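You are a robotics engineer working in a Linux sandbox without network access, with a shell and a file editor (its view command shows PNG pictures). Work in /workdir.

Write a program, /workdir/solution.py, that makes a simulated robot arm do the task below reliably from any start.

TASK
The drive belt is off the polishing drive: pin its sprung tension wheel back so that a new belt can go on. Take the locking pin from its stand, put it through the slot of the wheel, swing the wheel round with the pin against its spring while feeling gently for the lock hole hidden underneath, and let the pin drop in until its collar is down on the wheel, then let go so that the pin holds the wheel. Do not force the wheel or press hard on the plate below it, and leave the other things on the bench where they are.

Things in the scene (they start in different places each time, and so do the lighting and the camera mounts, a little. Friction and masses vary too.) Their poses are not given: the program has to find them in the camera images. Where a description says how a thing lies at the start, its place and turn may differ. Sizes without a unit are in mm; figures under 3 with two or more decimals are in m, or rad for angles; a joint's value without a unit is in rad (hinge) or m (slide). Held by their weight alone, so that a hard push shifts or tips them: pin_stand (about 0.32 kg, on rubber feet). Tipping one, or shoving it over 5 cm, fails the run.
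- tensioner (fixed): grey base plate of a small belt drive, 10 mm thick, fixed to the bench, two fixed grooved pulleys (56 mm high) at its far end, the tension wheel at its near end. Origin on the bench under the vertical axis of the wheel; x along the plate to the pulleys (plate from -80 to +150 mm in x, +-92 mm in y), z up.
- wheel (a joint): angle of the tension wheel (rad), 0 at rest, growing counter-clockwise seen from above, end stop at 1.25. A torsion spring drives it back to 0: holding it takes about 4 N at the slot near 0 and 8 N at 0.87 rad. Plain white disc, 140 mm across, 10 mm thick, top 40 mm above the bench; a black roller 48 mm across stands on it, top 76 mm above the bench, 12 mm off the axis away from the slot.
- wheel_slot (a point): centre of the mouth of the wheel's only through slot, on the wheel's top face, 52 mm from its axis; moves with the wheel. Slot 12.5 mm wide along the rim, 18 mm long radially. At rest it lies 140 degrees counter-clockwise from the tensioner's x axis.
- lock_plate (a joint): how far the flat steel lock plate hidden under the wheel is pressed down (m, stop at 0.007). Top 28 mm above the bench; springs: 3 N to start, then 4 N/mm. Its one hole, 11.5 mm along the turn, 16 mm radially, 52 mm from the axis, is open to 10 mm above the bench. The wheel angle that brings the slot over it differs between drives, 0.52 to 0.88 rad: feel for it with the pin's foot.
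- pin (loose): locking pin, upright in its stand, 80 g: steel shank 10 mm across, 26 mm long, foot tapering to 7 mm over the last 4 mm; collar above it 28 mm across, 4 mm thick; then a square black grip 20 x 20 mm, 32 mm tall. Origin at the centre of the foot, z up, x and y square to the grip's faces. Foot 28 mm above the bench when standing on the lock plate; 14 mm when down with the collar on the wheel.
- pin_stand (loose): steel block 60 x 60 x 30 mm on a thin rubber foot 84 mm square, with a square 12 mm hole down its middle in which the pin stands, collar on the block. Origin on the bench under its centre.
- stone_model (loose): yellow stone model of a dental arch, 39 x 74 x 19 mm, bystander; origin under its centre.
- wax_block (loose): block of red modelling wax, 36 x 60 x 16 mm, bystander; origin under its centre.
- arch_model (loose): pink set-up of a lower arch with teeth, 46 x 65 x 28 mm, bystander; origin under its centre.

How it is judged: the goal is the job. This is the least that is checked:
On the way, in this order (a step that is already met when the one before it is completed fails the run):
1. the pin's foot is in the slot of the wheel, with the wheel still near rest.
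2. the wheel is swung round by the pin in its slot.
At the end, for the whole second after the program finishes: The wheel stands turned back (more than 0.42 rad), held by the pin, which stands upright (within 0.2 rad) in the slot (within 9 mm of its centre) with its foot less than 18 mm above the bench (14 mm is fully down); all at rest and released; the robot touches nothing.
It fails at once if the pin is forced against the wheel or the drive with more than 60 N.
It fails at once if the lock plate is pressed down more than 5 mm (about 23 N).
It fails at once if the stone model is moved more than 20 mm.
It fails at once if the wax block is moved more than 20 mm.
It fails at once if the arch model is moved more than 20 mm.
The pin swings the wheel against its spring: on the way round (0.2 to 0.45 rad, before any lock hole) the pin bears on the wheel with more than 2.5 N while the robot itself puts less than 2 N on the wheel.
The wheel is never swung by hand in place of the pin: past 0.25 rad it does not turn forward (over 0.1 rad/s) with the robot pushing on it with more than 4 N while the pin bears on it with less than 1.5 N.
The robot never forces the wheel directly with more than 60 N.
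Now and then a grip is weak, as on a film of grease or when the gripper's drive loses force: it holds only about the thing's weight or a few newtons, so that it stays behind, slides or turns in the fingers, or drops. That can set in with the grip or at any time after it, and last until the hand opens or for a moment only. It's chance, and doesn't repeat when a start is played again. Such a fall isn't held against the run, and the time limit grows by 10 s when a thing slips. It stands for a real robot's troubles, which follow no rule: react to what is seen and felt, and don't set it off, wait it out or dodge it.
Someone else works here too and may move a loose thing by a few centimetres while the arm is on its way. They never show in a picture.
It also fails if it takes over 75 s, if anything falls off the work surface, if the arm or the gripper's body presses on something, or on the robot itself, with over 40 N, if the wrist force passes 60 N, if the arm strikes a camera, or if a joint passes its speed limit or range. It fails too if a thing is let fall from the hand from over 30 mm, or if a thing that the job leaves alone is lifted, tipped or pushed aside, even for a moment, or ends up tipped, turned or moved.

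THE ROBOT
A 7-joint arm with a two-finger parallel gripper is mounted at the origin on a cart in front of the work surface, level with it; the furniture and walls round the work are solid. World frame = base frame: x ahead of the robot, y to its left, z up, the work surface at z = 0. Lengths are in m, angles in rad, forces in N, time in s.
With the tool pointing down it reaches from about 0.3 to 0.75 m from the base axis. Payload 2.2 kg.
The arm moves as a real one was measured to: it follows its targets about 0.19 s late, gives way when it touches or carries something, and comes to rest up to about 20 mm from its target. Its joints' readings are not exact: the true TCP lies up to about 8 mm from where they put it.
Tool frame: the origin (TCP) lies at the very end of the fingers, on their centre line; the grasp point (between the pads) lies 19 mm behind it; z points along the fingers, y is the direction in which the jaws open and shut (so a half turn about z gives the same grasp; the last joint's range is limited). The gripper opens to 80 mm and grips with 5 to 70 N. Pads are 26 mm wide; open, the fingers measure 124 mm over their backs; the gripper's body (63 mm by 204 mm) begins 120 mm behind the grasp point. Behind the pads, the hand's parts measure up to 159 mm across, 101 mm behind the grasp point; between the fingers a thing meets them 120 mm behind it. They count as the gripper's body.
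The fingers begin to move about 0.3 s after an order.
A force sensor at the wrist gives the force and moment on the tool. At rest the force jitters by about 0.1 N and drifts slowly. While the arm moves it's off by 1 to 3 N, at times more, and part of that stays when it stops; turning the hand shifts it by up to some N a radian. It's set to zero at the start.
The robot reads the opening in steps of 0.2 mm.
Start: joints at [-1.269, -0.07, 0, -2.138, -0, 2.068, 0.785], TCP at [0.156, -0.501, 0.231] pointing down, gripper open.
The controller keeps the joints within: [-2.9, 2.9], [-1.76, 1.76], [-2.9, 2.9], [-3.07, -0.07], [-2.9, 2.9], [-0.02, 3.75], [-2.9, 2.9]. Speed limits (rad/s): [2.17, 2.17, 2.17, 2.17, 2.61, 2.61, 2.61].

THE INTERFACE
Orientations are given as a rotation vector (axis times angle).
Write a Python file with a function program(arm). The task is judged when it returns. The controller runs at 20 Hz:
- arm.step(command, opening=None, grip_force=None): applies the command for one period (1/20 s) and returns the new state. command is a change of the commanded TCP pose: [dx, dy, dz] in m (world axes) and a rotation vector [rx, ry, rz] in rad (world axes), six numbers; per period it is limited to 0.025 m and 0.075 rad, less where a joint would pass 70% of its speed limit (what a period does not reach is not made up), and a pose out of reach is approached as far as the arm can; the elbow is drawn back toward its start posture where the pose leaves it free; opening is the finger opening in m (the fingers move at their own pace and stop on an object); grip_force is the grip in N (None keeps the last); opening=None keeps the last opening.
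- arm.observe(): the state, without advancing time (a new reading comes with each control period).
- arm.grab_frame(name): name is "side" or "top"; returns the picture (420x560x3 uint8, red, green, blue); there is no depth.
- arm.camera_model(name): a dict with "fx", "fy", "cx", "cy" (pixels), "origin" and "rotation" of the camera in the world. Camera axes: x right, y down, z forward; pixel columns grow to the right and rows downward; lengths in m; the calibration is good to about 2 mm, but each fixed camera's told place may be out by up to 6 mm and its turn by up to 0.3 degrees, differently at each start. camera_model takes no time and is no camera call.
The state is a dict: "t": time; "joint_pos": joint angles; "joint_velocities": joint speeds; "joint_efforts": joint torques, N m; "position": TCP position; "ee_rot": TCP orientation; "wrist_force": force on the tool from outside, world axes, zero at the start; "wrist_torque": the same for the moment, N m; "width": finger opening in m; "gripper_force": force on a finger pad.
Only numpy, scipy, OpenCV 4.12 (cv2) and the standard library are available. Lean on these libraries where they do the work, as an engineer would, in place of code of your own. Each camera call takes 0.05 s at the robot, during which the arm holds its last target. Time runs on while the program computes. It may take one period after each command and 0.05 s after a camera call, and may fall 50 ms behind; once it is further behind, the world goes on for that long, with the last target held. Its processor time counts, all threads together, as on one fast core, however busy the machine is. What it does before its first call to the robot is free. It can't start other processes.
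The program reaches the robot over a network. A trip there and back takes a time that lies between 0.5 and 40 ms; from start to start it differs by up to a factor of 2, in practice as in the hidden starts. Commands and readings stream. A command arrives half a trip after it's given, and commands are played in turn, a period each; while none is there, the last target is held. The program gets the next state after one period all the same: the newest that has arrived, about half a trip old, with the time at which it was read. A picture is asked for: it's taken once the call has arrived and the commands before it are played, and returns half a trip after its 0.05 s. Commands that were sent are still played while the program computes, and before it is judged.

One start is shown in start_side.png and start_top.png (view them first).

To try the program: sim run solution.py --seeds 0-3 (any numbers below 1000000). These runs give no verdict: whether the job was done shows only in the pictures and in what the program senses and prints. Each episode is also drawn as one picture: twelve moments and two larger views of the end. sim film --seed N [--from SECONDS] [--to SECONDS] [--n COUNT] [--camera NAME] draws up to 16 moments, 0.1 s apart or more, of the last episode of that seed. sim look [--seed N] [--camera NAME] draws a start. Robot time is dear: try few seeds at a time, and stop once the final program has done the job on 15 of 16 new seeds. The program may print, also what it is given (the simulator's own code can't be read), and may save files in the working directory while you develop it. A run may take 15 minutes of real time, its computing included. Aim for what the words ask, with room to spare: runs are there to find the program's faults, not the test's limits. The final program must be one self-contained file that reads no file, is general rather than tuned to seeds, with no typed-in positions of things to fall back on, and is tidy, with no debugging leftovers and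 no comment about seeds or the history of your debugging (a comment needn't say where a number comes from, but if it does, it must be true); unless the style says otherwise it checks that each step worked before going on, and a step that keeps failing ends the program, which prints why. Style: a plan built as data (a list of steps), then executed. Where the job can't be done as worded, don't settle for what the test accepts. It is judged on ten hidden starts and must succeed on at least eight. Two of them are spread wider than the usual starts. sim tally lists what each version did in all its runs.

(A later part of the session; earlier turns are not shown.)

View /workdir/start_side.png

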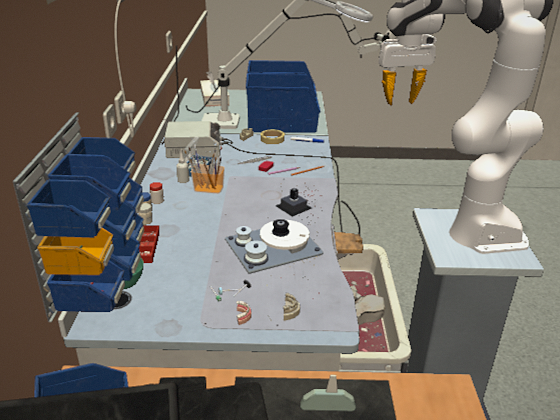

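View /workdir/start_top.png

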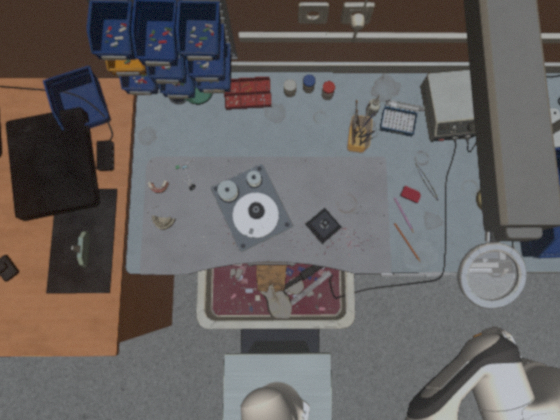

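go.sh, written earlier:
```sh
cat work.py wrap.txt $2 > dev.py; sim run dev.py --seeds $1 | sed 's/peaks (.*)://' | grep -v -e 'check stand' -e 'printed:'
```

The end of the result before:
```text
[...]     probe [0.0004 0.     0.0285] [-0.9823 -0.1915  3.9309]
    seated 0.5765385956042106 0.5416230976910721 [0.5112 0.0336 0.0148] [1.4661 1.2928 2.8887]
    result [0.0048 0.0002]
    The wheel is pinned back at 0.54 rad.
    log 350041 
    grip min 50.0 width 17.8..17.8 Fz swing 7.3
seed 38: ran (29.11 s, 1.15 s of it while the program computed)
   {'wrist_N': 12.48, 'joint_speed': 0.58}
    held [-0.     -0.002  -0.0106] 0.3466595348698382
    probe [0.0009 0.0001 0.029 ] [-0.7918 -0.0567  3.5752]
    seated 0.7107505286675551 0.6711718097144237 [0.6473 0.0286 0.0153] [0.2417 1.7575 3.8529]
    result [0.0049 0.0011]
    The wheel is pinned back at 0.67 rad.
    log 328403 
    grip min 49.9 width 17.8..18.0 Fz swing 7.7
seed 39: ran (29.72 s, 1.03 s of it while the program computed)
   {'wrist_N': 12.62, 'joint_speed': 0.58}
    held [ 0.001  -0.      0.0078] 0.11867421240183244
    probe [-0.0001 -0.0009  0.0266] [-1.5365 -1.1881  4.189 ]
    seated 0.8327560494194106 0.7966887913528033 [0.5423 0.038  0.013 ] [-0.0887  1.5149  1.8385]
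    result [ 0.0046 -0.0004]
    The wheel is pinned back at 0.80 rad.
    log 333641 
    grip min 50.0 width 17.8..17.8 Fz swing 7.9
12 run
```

```bash
cd /workdir; cat > mv.py <<'E'
import pickle,glob,io,contextlib
from work import *
rng=np.random.default_rng(0);n=hit=0
for fn in sorted(glob.glob('d/r*.pkl'))[::3]:
    L,F,m,*_=pickle.load(open(fn,'rb'));cur={c:[f[2] for f in F if f[1]==c][0] for c in('top','side')}
    class A:
        observe=lambda s:L[0][1];camera_model=lambda s,n:m[n];grab_frame=lambda s,n:cur[n]
    im=[f[2] for f in F if f[0]=='reach_pin'][0]
    with contextlib.redirect_stdout(io.StringIO()):
        j=Job(A());j.find_drive();j.find_pin()
        for a in np.arange(8)*np.pi/4:
            d=j.side.project(j.stand+rng.uniform(.012,.06)*heading(a))-j.side.project(j.stand);n+=1
            w=cv2.warpAffine(j.backdrop,np.c_[np.eye(2),d],(560,420));cur['side']=np.where(finger_mask(im.astype('f4'),j.backdrop)[...,None],im,w)
            try:j.check_stand()
            except StepFailed:hit+=1
print('moved stand detected',hit,'of',n)
E
OMP_NUM_THREADS=1 python3 mv.py
cat > f_end.txt <<'E'
def after(j):
    j.stand_back();P=[j.picture('top',4),j.picture('side',3)];foot=j.slot(j.lock_angle,SEATED_FOOT);y=j.work_yaw()
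    def sh(c,p):
        R=Rotation.from_rotvec([p[3],p[4],0]);h=foot+p[:3]+SHANK*UP
        return drive_shape(c,j.axis,j.bearing,j.lock_angle)+[(l,h+R.apply(q-foot-SHANK*UP)) for l,q in pin_head_shape(c,foot,y)]
    print('END',fit([Patch(c,im,surroundings(foot+.045*UP,.025,.02,.02)) for c,im in zip((j.top,j.side),P)],sh,[[-.003,0,0,0,0]],[3e-4]*3+[.01]*2,10)[0])
    cv2.imwrite('d/end%d.png'%(j.bearing*1e4),np.hstack([cv2.resize(cv2.getRectSubPix(im.astype('u1'),(61,61),tuple(c.project(j.axis+.04*UP).round())),None,fx=7,fy=7,interpolation=cv2.INTER_CUBIC) for c,im in zip((j.top,j.side),P)])[...,::-1])
PLAN.append(Step(after,1,None,None))
_cs=Job.check_stand
def cs(s):
    if not hasattr(s,'once'): s.once=1;raise StepFailed('injected: stand moved')
    _cs(s)
Job.check_stand=cs
E
sh go.sh 40-43 f_end.txt | grep -e END -e seed -e fail -e pinned; python3 -c "
import cv2,glob,numpy as np
A=[cv2.imread(f) for f in glob.glob('d/end*.png')];cv2.imwrite('t.png',np.vstack([np.hstack(A[:2]),np.hstack(A[2:4])]))"
```

View /workdir/t.png

```bash
cd /workdir; sed -n 1,75p solution.py; sed -n '/^# -.* the arm/,$p' solution.py; awk 'length>110' solution.py
```

```text
moved stand detected 112 of 112
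seed 40: ran (35.63 s, 1.67 s of it while the program computed)
    reach_pin failed: injected: stand moved
    END [-0.0018  0.0049  0.0014  0.0726 -0.0028]
    The wheel is pinned back at 0.64 rad.
seed 41: ran (37.31 s, 1.62 s of it while the program computed)
    reach_pin failed: injected: stand moved
    END [-0.0049  0.     -0.0001 -0.0063  0.0168]
    The wheel is pinned back at 0.73 rad.
seed 42: ran (39.23 s, 1.95 s of it while the program computed)
    reach_pin failed: injected: stand moved
    END [-0.0041  0.0008  0.0006  0.0143 -0.0045]
    The wheel is pinned back at 0.79 rad.
seed 43: ran (36.84 s, 1.48 s of it while the program computed)
    reach_pin failed: injected: stand moved
    END [-0.0038 -0.0006 -0.0009  0.032  -0.0204]
    The wheel is pinned back at 0.59 rad.
seed 40 drawn, picture: /workdir/pics/film_68_40.png
seed 41 drawn, picture: /workdir/pics/film_68_41.png
seed 42 drawn, picture: /workdir/pics/film_68_42.png
seed 43 drawn, picture: /workdir/pics/film_68_43.png
```

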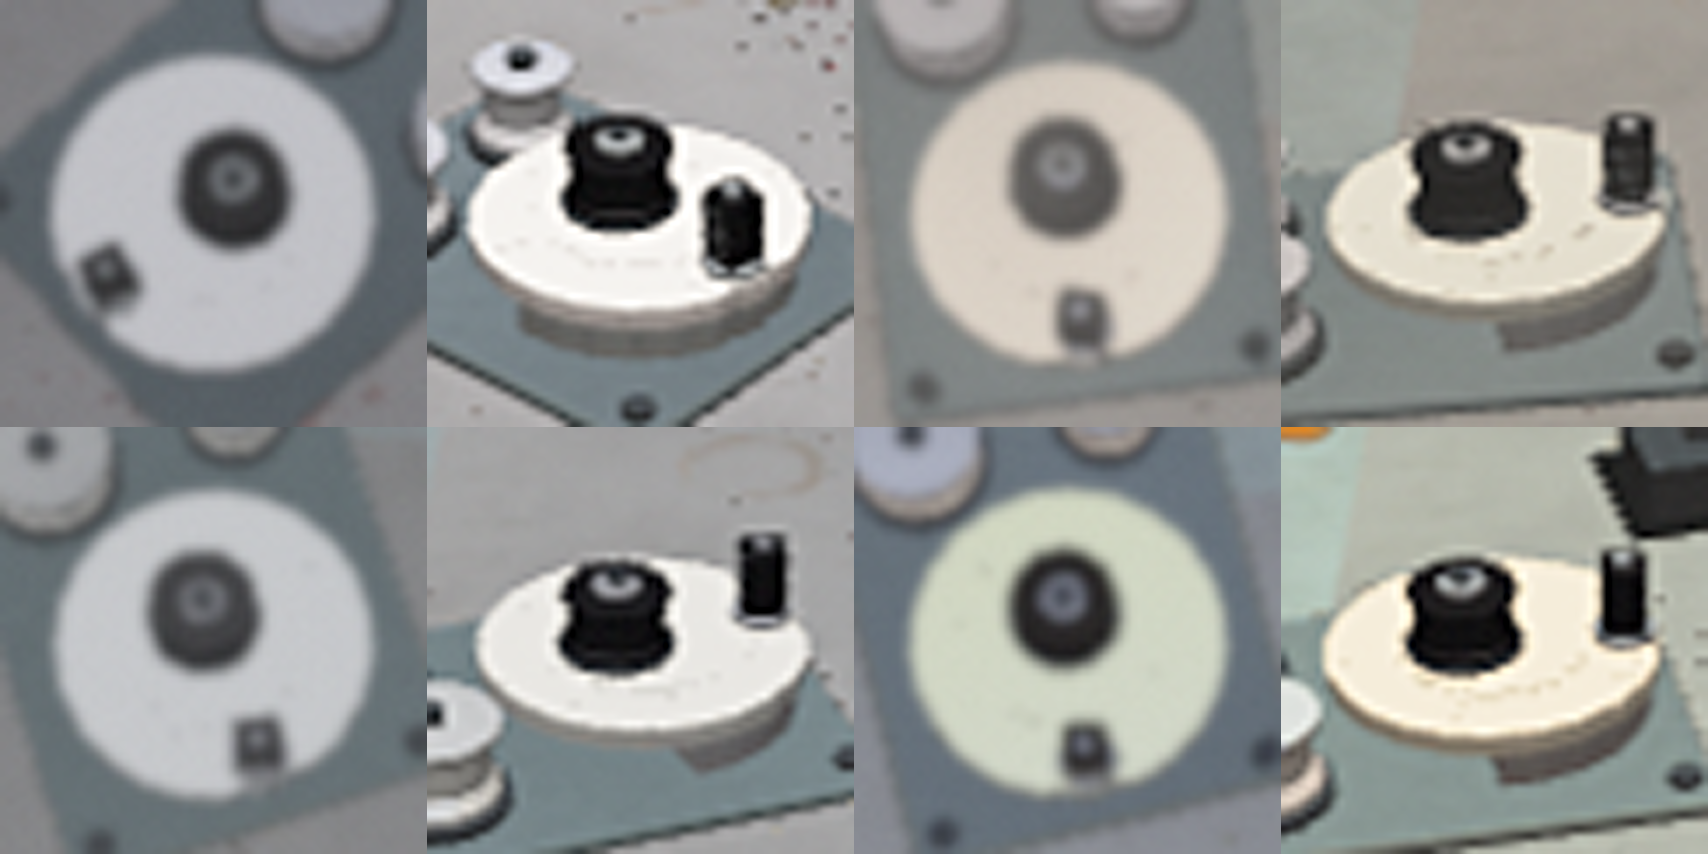

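```text
"""Pin back the sprung tension wheel of a belt drive.

The things are found by fitting painted models of them to the two pictures.
The hand is tied to the pictures by what the side camera sees of it together
with the height at which it touches known surfaces. The lock hole is found by
feel. PLAN, at the end of the file, lists the steps.
"""
from collections import Counter, deque, namedtuple

import cv2
import numpy as np
from scipy.spatial.transform import Rotation

# Dimensions of the things, in m.
WHEEL_RADIUS, WHEEL_TOP, WHEEL_THICKNESS = 0.070, 0.040, 0.010
SLOT_RADIUS, SLOT_LENGTH, SLOT_WIDTH = 0.052, 0.018, 0.0125
SLOT_BEARING = np.radians(140)
FIRST_HOLE_ANGLE, LAST_HOLE_ANGLE = 0.52, 0.88
ROLLER_RADIUS, ROLLER_TOP, ROLLER_OFFSET = 0.024, 0.076, 0.012
ROLLER_PROFILE = [(0.024, 0.040), (0.024, 0.046), (0.019, 0.058), (0.0225, 0.065),
                  (0.0225, 0.069), (0.012, 0.070)]  # (radius, height)
BASE_TOP, PLATE_TOP, SEATED_FOOT = 0.010, 0.028, 0.014
STAND_FOOT, STAND_BLOCK, STAND_TOP = 0.084, 0.060, 0.030
SHANK, COLLAR_TOP, PIN_LENGTH, GRIP_WIDTH = 0.026, 0.030, 0.062, 0.020
COLLAR_RADIUS, GRIP_CENTRE = 0.014, (COLLAR_TOP + PIN_LENGTH) / 2
LYING_LEAN, LYING_HEIGHT = np.radians(97), 0.012  # of a pin on its side, and of its grip's centre
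STORED_FOOT = STAND_TOP - SHANK
FINGER_WIDTH = 0.026
FINGER_PROFILE = [(0.0, 0.0025), (0.037, 0.019), (0.057, 0.0275), (0.077, 0.033),
                  (0.125, 0.039)]  # (distance from the tip, thickness)

# The arm: links as (a, d, twist in quarter turns), and a rough model of its compliance.
ARM_LINKS = [(0, 0.333, 0), (0, 0, -1), (0, 0.316, 1), (0.0825, 0, 1), (-0.0825, 0.384, -1),
             (0, 0, 1), (0.088, 0, 1)]
FLANGE_REACH, TOOL_REACH = 0.107, 0.3123
JOINT_FRICTION = np.array([0.8, 1.2, 0.7, 1.0, 0.7, 0.8, 0.44])
JOINT_STIFFNESS = [40, 30, 50, 25, 35, 25, 10]
FLANGE_STIFFNESS = [400, 400, 400, 15, 15, 15]

# How the job is done.
GRIP_HEIGHT = COLLAR_TOP + 0.0025  # finger tips above the pin's foot
GRIP_FORCE = 50.0
OPENING = 0.050
CARRY_HEIGHT = ROLLER_TOP + 0.014  # of the pin's foot
TOUCH_FORCE, RUB_FORCE, FEEL_FORCE, SEAT_FORCE = 3.0, 5.0, 7.0, 11.0
SLIGHT_LEAN = 0.25  # the hand can lean this much in any direction
FALLEN_LEAN = 1.05  # a pin that leans more than this counts as lying
SLANT = 1.14  # lean of the hand for the grasp that sets a lying pin upright
# The arm swings round to the bench drawn in, clear of the lamp, and waits there to look.
TUCKED_RADIUS, TUCKED_HEIGHT, TUCKED_AZIMUTHS = 0.35, 0.18, (-1.0, -0.4)
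PERIOD = 0.05

UP = np.array([0.0, 0.0, 1.0])

Hold = namedtuple("Hold", "foot tilt")  # the pin's foot in the tool frame, its tilt between the pads
# Where the finger tips go, the hand's yaw and lean, the height of the surface under the
# fingers, how the pin will then be held, and the direction in which it comes free.
Grasp = namedtuple("Grasp", "tip yaw lean surface hold way_out")


class StepFailed(Exception):
    """A step did not have the effect it should have."""


def heading(angle):
    return np.array([np.cos(angle), np.sin(angle), 0.0])


def azimuth(vector):
    return np.arctan2(vector[1], vector[0])


def at_height(point, z):
    return np.array([point[0], point[1], z])

# ---------------------------------------------------------------- the arm

def attitude(yaw, lean=0.0):
    """The hand's turn as (tilt about x, tilt about y, yaw); the yaw keeps count of half turns."""
    return at_height(lean * heading(yaw + np.pi / 2), yaw)


def rotation_of(turn):
    return Rotation.from_rotvec(at_height(turn, 0)) * Rotation.from_euler("xz", [np.pi, turn[2]])


def jacobian(joints, reach):
    """Of the point that lies `reach` beyond the wrist along the last joint's axis."""
    frame, axes, origins = np.eye(4), [], []
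    for (a, d, twist), angle in zip(ARM_LINKS, joints):
        c, s, ct, st = np.cos(angle), np.sin(angle), 1 - abs(twist), twist
        frame = frame @ [[c, -s, 0, a], [s * ct, c * ct, -st, -d * st],
                         [s * st, c * st, ct, d * ct], [0, 0, 0, 1]]
        axes.append(frame[:3, 2])
        origins.append(frame[:3, 3])
    point = origins[-1] + reach * axes[-1]
    return np.hstack([np.cross(axes, point - np.array(origins)), axes]).T


def friction_lead(joints, motion):
    """Pose offset that makes up for most of the friction of the joints that a motion needs."""
    tool, flange = jacobian(joints, TOOL_REACH), jacobian(joints, FLANGE_REACH)
    stiffness = flange.T @ np.diag(FLANGE_STIFFNESS) @ flange + np.diag(JOINT_STIFFNESS)
    torques = 0.8 * JOINT_FRICTION * np.tanh(np.linalg.pinv(tool) @ motion / 0.002)
    return tool @ np.linalg.solve(stiffness, torques)


class Hand:
    """Pose servo round the soft, sticky arm, with guarded moves."""

    GAIN, INTEGRAL_GAIN, LAG_PERIODS = 0.35, 2.2, 5

    def __init__(self, arm):
        self.arm = arm
        self.state = arm.observe()
        self.goal, self.goal_rotation = self.position, self.rotation
        self.attitude = attitude(azimuth(self.rotation.apply([1, 0, 0])))
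        self.sent, self.sent_rotation = self.position, self.rotation
        self.past_goals = deque([(self.goal, self.goal_rotation)], self.LAG_PERIODS + 1)
        self.trim = np.zeros(6)
        self.soft = np.zeros((3, 3))
        self.forces = deque([np.zeros(3)], 5)
        self.zero_force = np.zeros(3)
        self.opening = None

    @property
    def position(self):
        return np.array(self.state["position"])

    @property
    def rotation(self):
        return Rotation.from_rotvec(self.state["ee_rot"])

    @property
    def width(self):
        return self.state["width"]

    @property
    def force(self):
        return np.mean(list(self.forces)[-2:], 0) - self.zero_force

    def way_to(self, position, rotation):
        return np.r_[(np.eye(3) - self.soft) @ (position - self.position),
                     (rotation * self.rotation.inv()).as_rotvec()]

    def step(self, goal=None, rotation=None, soft_axes=()):
        """One period. Along soft_axes the goal is a spring's anchor and is not servoed to."""
        self.goal = self.goal if goal is None else goal
        self.goal_rotation = self.goal_rotation if rotation is None else rotation
        self.soft = sum((np.outer(axis, axis) for axis in soft_axes), np.zeros((3, 3)))
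        self.past_goals.append((self.goal, self.goal_rotation))
        due, due_rotation = self.past_goals[0]
        error = self.way_to(due, due_rotation)
        # In fast motion the error is mostly lag, which must not wind up the trim.
        pace = (np.linalg.norm(self.goal - due) / 0.02
                + (self.goal_rotation * due_rotation.inv()).magnitude() / 0.08)
        limit = np.repeat([0.04, 0.12], 3)
        self.trim = np.clip(self.trim + self.INTEGRAL_GAIN * PERIOD * error / (1 + pace ** 2),
                            -limit, limit)
        correction = self.trim + self.GAIN * error + friction_lead(
            self.state["joint_pos"], self.way_to(self.goal, self.goal_rotation) - 0.6 * error)
        shift = self.goal + correction[:3] - self.sent
        turn = (Rotation.from_rotvec(correction[3:]) * self.goal_rotation
                * self.sent_rotation.inv()).as_rotvec()
        shift /= max(1.0, np.linalg.norm(shift) / 0.02)
        turn /= max(1.0, np.linalg.norm(turn) / 0.06)
        self.sent = self.sent + shift
        self.sent_rotation = Rotation.from_rotvec(turn) * self.sent_rotation
        self.state = self.arm.step(np.r_[shift, turn], opening=self.opening, grip_force=GRIP_FORCE)
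        self.forces.append(np.array(self.state["wrist_force"]))

    def wait(self, seconds):
        for _ in range(round(seconds / PERIOD)):
            self.step()

    def stop(self, axes=None):
        """Stop pushing: along the axes (by default the soft ones) the goal becomes the position."""
        span = self.soft if axes is None else sum(np.outer(axis, axis) for axis in axes)
        self.goal = self.goal + span @ (self.position - self.goal)
        for k, (goal, rotation) in enumerate(list(self.past_goals)):
            self.past_goals[k] = (goal + span @ (self.position - goal), rotation)
        self.soft = np.zeros((3, 3))

    def hold_here(self):
        """Make the present position the goal, leaving the arm's command as it is."""
        self.trim[:3] += self.goal - self.position
        self.stop(np.eye(3))

    def move(self, goal, turn=None, via=(), speed=0.25, watch=None):
        """Smooth move through the via points to a place and an attitude; watch is called each period."""
        self.stop()
        path = np.array([self.goal, *via, goal])
        length = path_lengths(path)[-1]
        start = self.attitude
        change = np.zeros(3) if turn is None else turn - start
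        seconds = max(1.5 * length / speed, 3.0 * np.sqrt(length),
                      np.linalg.norm(change * [2.0, 2.0, 1.45]))
        for u in np.linspace(0, 1, int(seconds / PERIOD) + 2)[1:]:
            share = u * u * (3 - 2 * u)
            self.attitude = start + share * change
            self.step(along_path(path, share * length), rotation_of(self.attitude))
            if watch:
                watch()

    def settle(self, tolerance=0.001, patience=2.0):
        """Wait until the hand has stayed near its goal for a moment."""
        calm = 0
        for _ in range(round(patience / PERIOD)):
            self.step()
            calm = calm + 1 if np.linalg.norm(self.goal - self.position) < tolerance else 0
            if calm >= 4:
                break

    def tare(self):
        self.zero_force = np.mean(self.forces, 0)

    def touch_down(self, lowest, speed=0.02, watch=None):
        """Go down until something is met; returns the height of that, or None."""
        self.tare()
        while self.goal[2] > lowest - speed * self.LAG_PERIODS * PERIOD:
            self.step(self.goal - speed * PERIOD * UP)
            if watch:
                watch()
            if min(force[2] for force in list(self.forces)[-2:]) - self.zero_force[2] > TOUCH_FORCE:
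                self.stop([UP])
                return self.position[2]
        return None

    def set_jaws(self, opening):
        """Order an opening and wait until the fingers have stopped."""
        self.opening = opening
        self.wait(0.4)
        widths = deque(maxlen=4)
        for _ in range(30):
            self.step()
            widths.append(self.width)
            if len(widths) == widths.maxlen and np.ptp(widths) < 0.0005:
                break


# ---------------------------------------------------------------- the steps

def spring_force(angle):
    """About what it takes, at the slot, to hold the wheel at this angle."""
    return 4.0 + 4.6 * angle


def plan_grasp(centre, yaw, pin_lean, hand_lean, surface):
    """Grasp of the grip at `centre`, with the pads just clear of the collar and of the surface."""
    axis = leaning(yaw, pin_lean).apply(UP)
    foot = centre - GRIP_CENTRE * axis
    tilt = hand_lean - pin_lean
    tip = foot + axis * (GRIP_HEIGHT + (FINGER_WIDTH / 2 + 0.002) * abs(np.sin(tilt)))
    lying = abs(pin_lean) > FALLEN_LEAN
    if lying:
        tip[2] = surface + corner_drop(hand_lean) + 0.002
    hold = Hold(rotation_of(attitude(yaw, hand_lean)).inv().apply(foot - tip), tilt)
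    return Grasp(tip, yaw, hand_lean, surface, hold, UP if lying else axis)


def corner_drop(lean):
    """How far the low corner of a leaning finger's tip lies under its middle."""
    return FINGER_WIDTH / 2 * abs(np.sin(lean))


class Job:
    """What is known of the scene, and the steps that work on it."""

    def __init__(self, arm):
        self.arm, self.hand = arm, Hand(arm)
        self.top = Camera(arm.camera_model("top"), presmooth=0.3, blur=0.8)
        self.side = Camera(arm.camera_model("side"), presmooth=0.7, blur=0.6)
        self.backdrop = None  # side picture without the arm over the bench
        self.bare = None  # both pictures without the arm and without the pin
        self.axis = self.bearing = None  # of the wheel, and of its slot at rest
        self.stand = self.stand_yaw = None
        self.pin_in_stand = False
        self.grasp = self.hold = None
        self.offset = np.zeros(3)  # place in the pictures minus place by the joint readings
        self.stand_offset = np.zeros(3)  # the same, as it was at the stand
        self.sight = None  # the line of sight along which the offset is still open
        self.plate_level = PLATE_TOP  # height of the foot, as felt, on the lock plate
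        self.lock_angle = None

    # ---- helpers

    def picture(self, name, frames=2):
        return np.mean([self.arm.grab_frame(name) for _ in range(frames)], 0, dtype=np.float32)

    def sight_fingers(self):
        """Correct the offset, but for its height, by a side view of the fingers; returns the view."""
        hand, picture = self.hand, self.picture("side", 1)
        hand.step()
        expected = hand.position + self.offset
        seen = fit_fingers(self.side, picture, self.backdrop, expected, hand.rotation, hand.width)
        self.sight = (seen - self.side.origin) / (seen - self.side.origin)[2]
        self.offset = seen - hand.position + self.sight * (expected - seen)[2]
        return picture

    def correct_height(self, error):
        """Correct the offset by a touch, without contradicting the last view."""
        self.offset = self.offset + error * self.sight

    def foot(self):
        return self.hand.position + self.offset + self.hand.rotation.apply(self.hold.foot)

    def hand_for(self, foot, turn=None):
        """The hand position that puts the held pin's foot there."""
        rotation = self.hand.goal_rotation if turn is None else rotation_of(turn)
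        return foot - self.offset - rotation.apply(self.hold.foot)

    def slot(self, angle, z):
        return at_height(self.axis, z) + SLOT_RADIUS * heading(self.bearing + angle)

    def forward(self, angle):
        return heading(self.bearing + angle + np.pi / 2)

    def pin_angle(self):
        return wrap(azimuth(self.foot() - self.axis) - self.bearing)

    def work_yaw(self):
        """The jaws close along the turn, so that the wheel's spring bears on a pad."""
        return wrap(self.bearing + 0.45 - np.pi)

    def work_attitude(self):
        """The attitude at the wheel that holds the pin upright."""
        yaw, tilt = self.work_yaw(), np.clip(self.hold.tilt, -0.8, 0.6)
        if tilt < -SLIGHT_LEAN:  # leaning far straight toward the robot would stretch the wrist out
            yaw = max(yaw, azimuth(self.axis) + 0.75)
        return attitude(yaw, tilt if abs(tilt) > 0.06 else 0.0)

    def holding(self):
        return self.hand.opening == 0 and self.hand.width > GRIP_WIDTH - 0.008

    def grip_is_weak(self):
        return self.hand.state["gripper_force"] < 0.7 * GRIP_FORCE

    def check_held(self):
        if not self.holding():
            raise StepFailed("the pin is not in the fingers")

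    def check_square(self):
        self.check_held()
< truncated lines 344-394 >
....bare is None:
            raise StepFailed("the pin is not in its stand")
        else:
            self.grasp = self.stray_grasp(*fit_stray_pin(list(zip(cameras, pictures, self.bare))))

    def stray_grasp(self, centre, yaw, lean):
        if abs(lean) < FALLEN_LEAN:  # left leaning in the slot or in the stand
            lean = np.arctan(np.tan(lean) * np.cos(yaw - self.work_yaw()))
            on_wheel = np.linalg.norm(at_height(centre, 0) - self.axis) < WHEEL_RADIUS + 0.03
            return plan_grasp(centre, self.work_yaw(), lean, np.clip(lean, -SLIGHT_LEAN, SLIGHT_LEAN),
                              WHEEL_TOP if on_wheel else STAND_TOP)
        yaw = azimuth(centre) + np.pi / 2 + wrap(yaw - azimuth(centre) - np.pi / 2)
        if yaw - azimuth(centre) > np.pi + 0.2:  # beyond the last joint's range
            yaw, lean = yaw - np.pi, -lean
        return plan_grasp(centre, yaw, lean, 0.0, centre[2] - LYING_HEIGHT)

    def reach_pin(self):
        hand, grasp = self.hand, self.grasp
        via = [at_height(TUCKED_RADIUS * heading(angle), TUCKED_HEIGHT) for angle in TUCKED_AZIMUTHS
               if azimuth(hand.position) < TUCKED_AZIMUTHS[0]]
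        hand.opening = OPENING
        hand.move(grasp.tip + 0.055 * UP - self.offset, attitude(grasp.yaw, grasp.lean), via, speed=0.33)
        hand.settle(0.003, 1.0)
        if self.pin_in_stand:
            self.check_stand()
        self.sight_fingers()

    def straddle_pin(self):
        """Lower the open fingers round the grip until they touch, which tells their true height."""
        hand, grasp = self.hand, self.grasp
        expected = grasp.surface + corner_drop(grasp.lean)
        hand.move(grasp.tip + 0.04 * UP - self.offset)
        hand.settle(0.003, 1.0)
        height = hand.touch_down(expected - 0.014 - self.offset[2], speed=0.028)
        if height is None or height + self.offset[2] > expected + 0.014:
            raise StepFailed("the fingers did not come down beside the pin")
        early = height + self.offset[2] - expected
        if abs(grasp.hold.tilt) > FALLEN_LEAN and early > 0.004:  # a finger is on a ledge beside the pin
            self.grasp = grasp = grasp._replace(tip=grasp.tip + (early - 0.001) * UP)
        else:
            self.correct_height(-early)
        hand.move(grasp.tip - self.offset, via=[hand.goal + 0.002 * UP], speed=0.03)
        hand.settle(0.0012, 1.5)
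        if self.pin_in_stand:
            self.check_stand()
            self.stand_offset = self.offset

    def grip_pin(self):
        self.hand.set_jaws(0.0)
        self.hold = self.grasp.hold
        self.check_square()

    def start_lift(self):
        """The first part of the lift, from which the pin can simply be set down again."""
        self.hand.move(self.hand.goal + 0.016 * self.grasp.way_out, speed=0.05)
        if self.grip_is_weak():
            raise StepFailed("the grip has gone weak")

    def lift_pin(self):
        hand = self.hand
        hand.move(hand.goal + 0.016 * self.grasp.way_out, speed=0.06, watch=self.check_held)
        hand.move(at_height(hand.goal, CARRY_HEIGHT + np.linalg.norm(self.hold.foot)),
                  attitude(self.grasp.yaw), watch=self.check_held)
        self.offset, self.backdrop = self.stand_offset, self.bare[1]

    def lay_out_fallen_pin(self):
        """Lay a pin that was picked up lying on the stand, and slant the hand to take it end on."""
        if abs(self.hold.tilt) < FALLEN_LEAN:
            return None
        hand = self.hand
        # The grip points across the arm's reach, toward the middle of the bench.
        yaw = azimuth(self.stand) - np.copysign(1.8, self.stand[1])
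        turn = attitude(yaw if self.hold.tilt < 0 else yaw + np.copysign(np.pi, self.stand[1]))
        centre = at_height(self.stand, STAND_TOP + LYING_HEIGHT)
        above = centre + 0.008 * UP - self.offset
        hand.move(at_height(above, hand.goal[2]), turn, watch=self.check_held)
        hand.move(above, watch=self.check_held, speed=0.12)
        hand.settle(0.002, 1.0)
        if hand.touch_down(STAND_TOP - 0.012, watch=self.check_held) is None:
            raise StepFailed("the pin did not come down on the stand")
        centre = at_height(self.foot() + leaning(yaw, LYING_LEAN).apply(GRIP_CENTRE * UP), centre[2])
        self.grasp = plan_grasp(centre, yaw, LYING_LEAN, SLANT, STAND_TOP)
        hand.set_jaws(OPENING)
        hand.move(hand.goal + 0.045 * UP)
        hand.move(self.grasp.tip + 0.045 * UP - self.offset, attitude(yaw, SLANT))
        self.sight = UP  # the slanted hand may hide its fingers, so only the touch will count
        return Job.straddle_pin

    def carry_pin(self):
        hand, turn = self.hand, self.work_attitude()
        above = self.hand_for(self.slot(0, WHEEL_TOP + 0.024), turn)
        hand.move(at_height(above, max(above[2], hand.goal[2])), turn, watch=self.check_held)
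        hand.move(above, watch=self.check_held, speed=0.06)
        hand.settle(0.002, 1.0)

    def sight_pin(self):
        """See how the pin sits in the fingers, and set it upright if it has turned."""
        hand = self.hand
        for _ in range(3):
            self.check_held()
            before = self.hold
            picture = self.sight_fingers()
            self.hold = fit_held_pin(self.side, picture, self.backdrop, hand.position + self.offset,
                                     hand.rotation, hand.width, before)
            if abs(self.hold.tilt - before.tilt) < 0.15:
                return
            self.carry_pin()
        raise StepFailed("the pin keeps turning in the fingers")

    def enter_slot(self):
        hand, turn = self.hand, self.work_attitude()
        hand.move(self.hand_for(self.slot(0, WHEEL_TOP + 0.014), turn), turn)
        hand.settle(0.002, 1.0)
        # A pin that has slid down in the fingers may be pushed back up before it is felt.
        slack = max(0.0, np.linalg.norm(self.hold.foot) - COLLAR_TOP)
        lowest = self.hand_for(self.slot(0, PLATE_TOP - 0.008 - slack))[2]
        touched = hand.touch_down(lowest, speed=0.015, watch=self.check_held)
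        if touched is None:
            raise StepFailed("the pin met neither the wheel nor the lock plate")
        if self.foot()[2] > (WHEEL_TOP + PLATE_TOP) / 2:
            self.correct_height(np.clip(WHEEL_TOP - self.foot()[2], -0.012, 0.002))
            self.slide_into_slot()
        self.plate_level = self.foot()[2]

    def slide_into_slot(self):
        """Rub the foot lightly to and fro over the wheel until it sinks, then follow it down."""
        hand, level = self.hand, self.foot()[2]
        corners = 0.001 * np.array([(0, 0), (0, -7), (0, 9), (6, 9), (6, -10), (-6, -10), (-6, 10)])
        path = self.slot(0, 0) + corners @ [heading(self.bearing), self.forward(0)]
        for point in along_path(path, np.arange(0, path_lengths(path)[-1], 0.009 * PERIOD)):
            hand.step(at_height(self.hand_for(point), hand.goal[2] + self.press(RUB_FORCE)), soft_axes=[UP])
            self.check_held()
            if self.foot()[2] < level - 0.003 or np.linalg.norm(hand.force[:2]) > 10:
                break
        mouth = self.foot()
        for _ in range(round(2 / PERIOD)):
            self.comply(np.zeros(3), RUB_FORCE)
            if self.foot()[2] < level - 0.008 and hand.force[2] > RUB_FORCE - 1:
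                hand.stop([UP])
                hand.hold_here()
                self.offset = self.offset - at_height(mouth - self.slot(0, 0), 0)
                return
        raise StepFailed("the pin does not find the slot")

    def swing_wheel(self):
        """Take the wheel round with the foot resting on the lock plate, until the foot sinks."""
        hand = self.hand
        angle, speed = self.pin_angle(), 0.0
        levels = deque(maxlen=round(1.5 / PERIOD))
        for _ in range(round(12 / PERIOD)):
            resistance = -hand.force @ self.forward(angle)
            blocked = resistance > spring_force(angle) + 10
            speed = min(speed + 0.002, 0.014 if angle < FIRST_HOLE_ANGLE - 0.1 else 0.007)
            angle += (-0.3 if blocked else 1) * speed * PERIOD / SLOT_RADIUS
            height = hand.goal[2] + self.press(TOUCH_FORCE if angle < 0.2 else FEEL_FORCE)
            hand.step(at_height(self.hand_for(self.slot(angle, 0)), height), soft_axes=[UP])
            self.check_square()
            if self.pin_angle() < FIRST_HOLE_ANGLE - 0.17:
                if self.pin_angle() > 0.25 and resistance < 2.5:
                    raise StepFailed("the wheel is not coming round with the pin")
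                levels.clear()
            # The plate's level is taken from a moment ago, as a weakly held pin creeps up the pads.
            levels.append(self.foot()[2])
            self.plate_level = levels[0]
            caught = resistance > spring_force(angle) + 4
            if self.plate_level - levels[-1] > (0.0015 if caught else 0.0035):
                return
            if angle > LAST_HOLE_ANGLE + 0.28:
                break
        raise StepFailed("the lock hole was not felt")

    def seat_pin(self):
        """Press the pin home while the hand bears the spring's load."""
        hand, angle = self.hand, self.pin_angle()
        depths = deque(maxlen=8)
        for _ in range(round(4 / PERIOD)):
            self.comply(-spring_force(angle) * self.forward(angle), SEAT_FORCE)
            depths.append(self.plate_level - self.foot()[2])
            down = depths[0] > PLATE_TOP - SEATED_FOOT - 0.004
            if down and np.ptp(depths) < 0.0004 and hand.force[2] > SEAT_FORCE - 2:
                return
        raise StepFailed("the pin does not go fully down")

    def hand_over_load(self):
        """Yield to the spring: a locked wheel stays where it is and takes the load off the hand."""
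        start = self.pin_angle()
        for _ in range(round(2.5 / PERIOD)):
            self.comply(np.zeros(3), TOUCH_FORCE)
            self.lock_angle = self.pin_angle()
            if self.lock_angle < start - 0.2:
                raise StepFailed("the wheel is not locked")
            if np.linalg.norm(self.hand.force - TOUCH_FORCE * UP) < 2:
                break

    def let_go(self):
        hand = self.hand
        hand.opening = OPENING
        for _ in range(round(0.8 / PERIOD)):
            self.comply(np.zeros(3), 0.0)
        if hand.width < GRIP_WIDTH + 0.015:
            raise StepFailed("the fingers did not open")
        hand.hold_here()
        hand.move(hand.position + 0.09 * UP, speed=0.12)
        hand.settle(0.005, 1.0)

    def check_result(self):
        """The side view must show the pin upright in the turned wheel, collar down."""
        picture, yaw = self.picture("side"), self.work_yaw()
        foot = self.slot(self.lock_angle, SEATED_FOOT)
        drive = drive_shape(self.side, self.axis, self.bearing, self.lock_angle)
        across = self.side.across(foot)
        patch = Patch(self.side, picture, outline(pin_head_shape(self.side, foot, yaw)))
        shift, _ = fit([patch], lambda camera, p: drive + pin_head_shape(camera, foot + p @ across, yaw),
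                       [(aside, 0) for aside in (-0.005, 0, 0.005)], [3e-4, 3e-4])
        seen = pin_stands_at(self.side, picture, foot + shift @ across, drive, yaw)
        if not seen or (abs(shift) > [0.012, 0.006]).any():
            raise StepFailed("the pin is not seen standing in the lock hole")

    # ---- recoveries

    def set_pin_down(self):
        self.hand.move(self.grasp.tip - self.offset, speed=0.04)
        self.hand.settle(0.002, 1.0)
        self.hand.set_jaws(OPENING - 0.01)

    def back_out(self):
        """Let the wheel take the pin back to rest, renew a weak grip, and lift the pin clear."""
        hand = self.hand
        for _ in range(round(5 / PERIOD)):
            angle = self.pin_angle()
            at_rest = angle < 0.2 and -hand.force @ self.forward(angle) < 1.0
            if at_rest or not self.holding():
                break
            in_hole = angle > FIRST_HOLE_ANGLE - 0.15 and self.foot()[2] < self.plate_level - 0.002
            self.comply(2 * self.forward(angle), -RUB_FORCE if in_hole else TOUCH_FORCE)
        hand.hold_here()
        if self.holding() and self.grip_is_weak() and self.foot()[2] < WHEEL_TOP - 0.003:
            hand.opening = hand.width + 0.01
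            hand.wait(0.1)  # too short for the pin to topple
            hand.set_jaws(0.0)
        hand.move(hand.goal + 0.04 * UP, speed=0.06)

    def stand_back(self):
        """Open the hand and take it out of the cameras' way."""
        hand = self.hand
        hand.stop()
        if self.holding():
            hand.touch_down(0.0, speed=0.03)
            hand.set_jaws(OPENING)
        hand.opening = OPENING
        hand.move(at_height(hand.goal, max(hand.goal[2], 0.11)), attitude(hand.attitude[2]))
        hand.move(at_height(TUCKED_RADIUS * heading(TUCKED_AZIMUTHS[1]), TUCKED_HEIGHT),
                  attitude(0.0), speed=0.33)
        hand.settle(0.01, 1.0)
        self.offset = self.stand_offset


# ---------------------------------------------------------------- the plan

# A step may be tried so many times. After a failure its recovery runs and the plan goes on at
# `resume`. A step that succeeds may return the step to go on at, if that is not the next one.
Step = namedtuple("Step", "action tries recovery resume")
PLAN = [
    Step(Job.find_drive, 3, None, Job.find_drive),
    Step(Job.find_pin, 3, None, Job.find_pin),
    Step(Job.reach_pin, 4, Job.stand_back, Job.find_pin),
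    Step(Job.straddle_pin, 3, Job.stand_back, Job.find_pin),
    Step(Job.grip_pin, 3, Job.stand_back, Job.find_pin),
    Step(Job.start_lift, 4, Job.set_pin_down, Job.grip_pin),
    Step(Job.lift_pin, 3, Job.stand_back, Job.find_pin),
    Step(Job.lay_out_fallen_pin, 2, Job.stand_back, Job.find_pin),
    Step(Job.carry_pin, 3, Job.stand_back, Job.find_pin),
    Step(Job.sight_pin, 3, None, Job.carry_pin),
    Step(Job.enter_slot, 3, Job.back_out, Job.carry_pin),
    Step(Job.swing_wheel, 3, Job.back_out, Job.carry_pin),
    Step(Job.seat_pin, 3, Job.back_out, Job.carry_pin),
    Step(Job.hand_over_load, 3, Job.back_out, Job.carry_pin),
    Step(Job.let_go, 3, None, Job.let_go),
    Step(Job.check_result, 2, None, Job.check_result),
]


def program(arm):
    job, failures, index = Job(arm), Counter(), 0
    actions = [step.action for step in PLAN]
    while index < len(PLAN):
        step = PLAN[index]
        try:
            following = step.action(job)
        except StepFailed as reason:
            failures[index] += 1
            print(f"{step.action.__name__} failed: {reason}")
            if step.recovery:
                step.recovery(job)
            if failures[index] >= step.tries:
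                print(f"Giving up after {step.tries} tries.")
                return
            following = step.resume
        index = actions.index(following) if following else index + 1
    print(f"The wheel is pinned back at {job.lock_angle:.2f} rad.")
```

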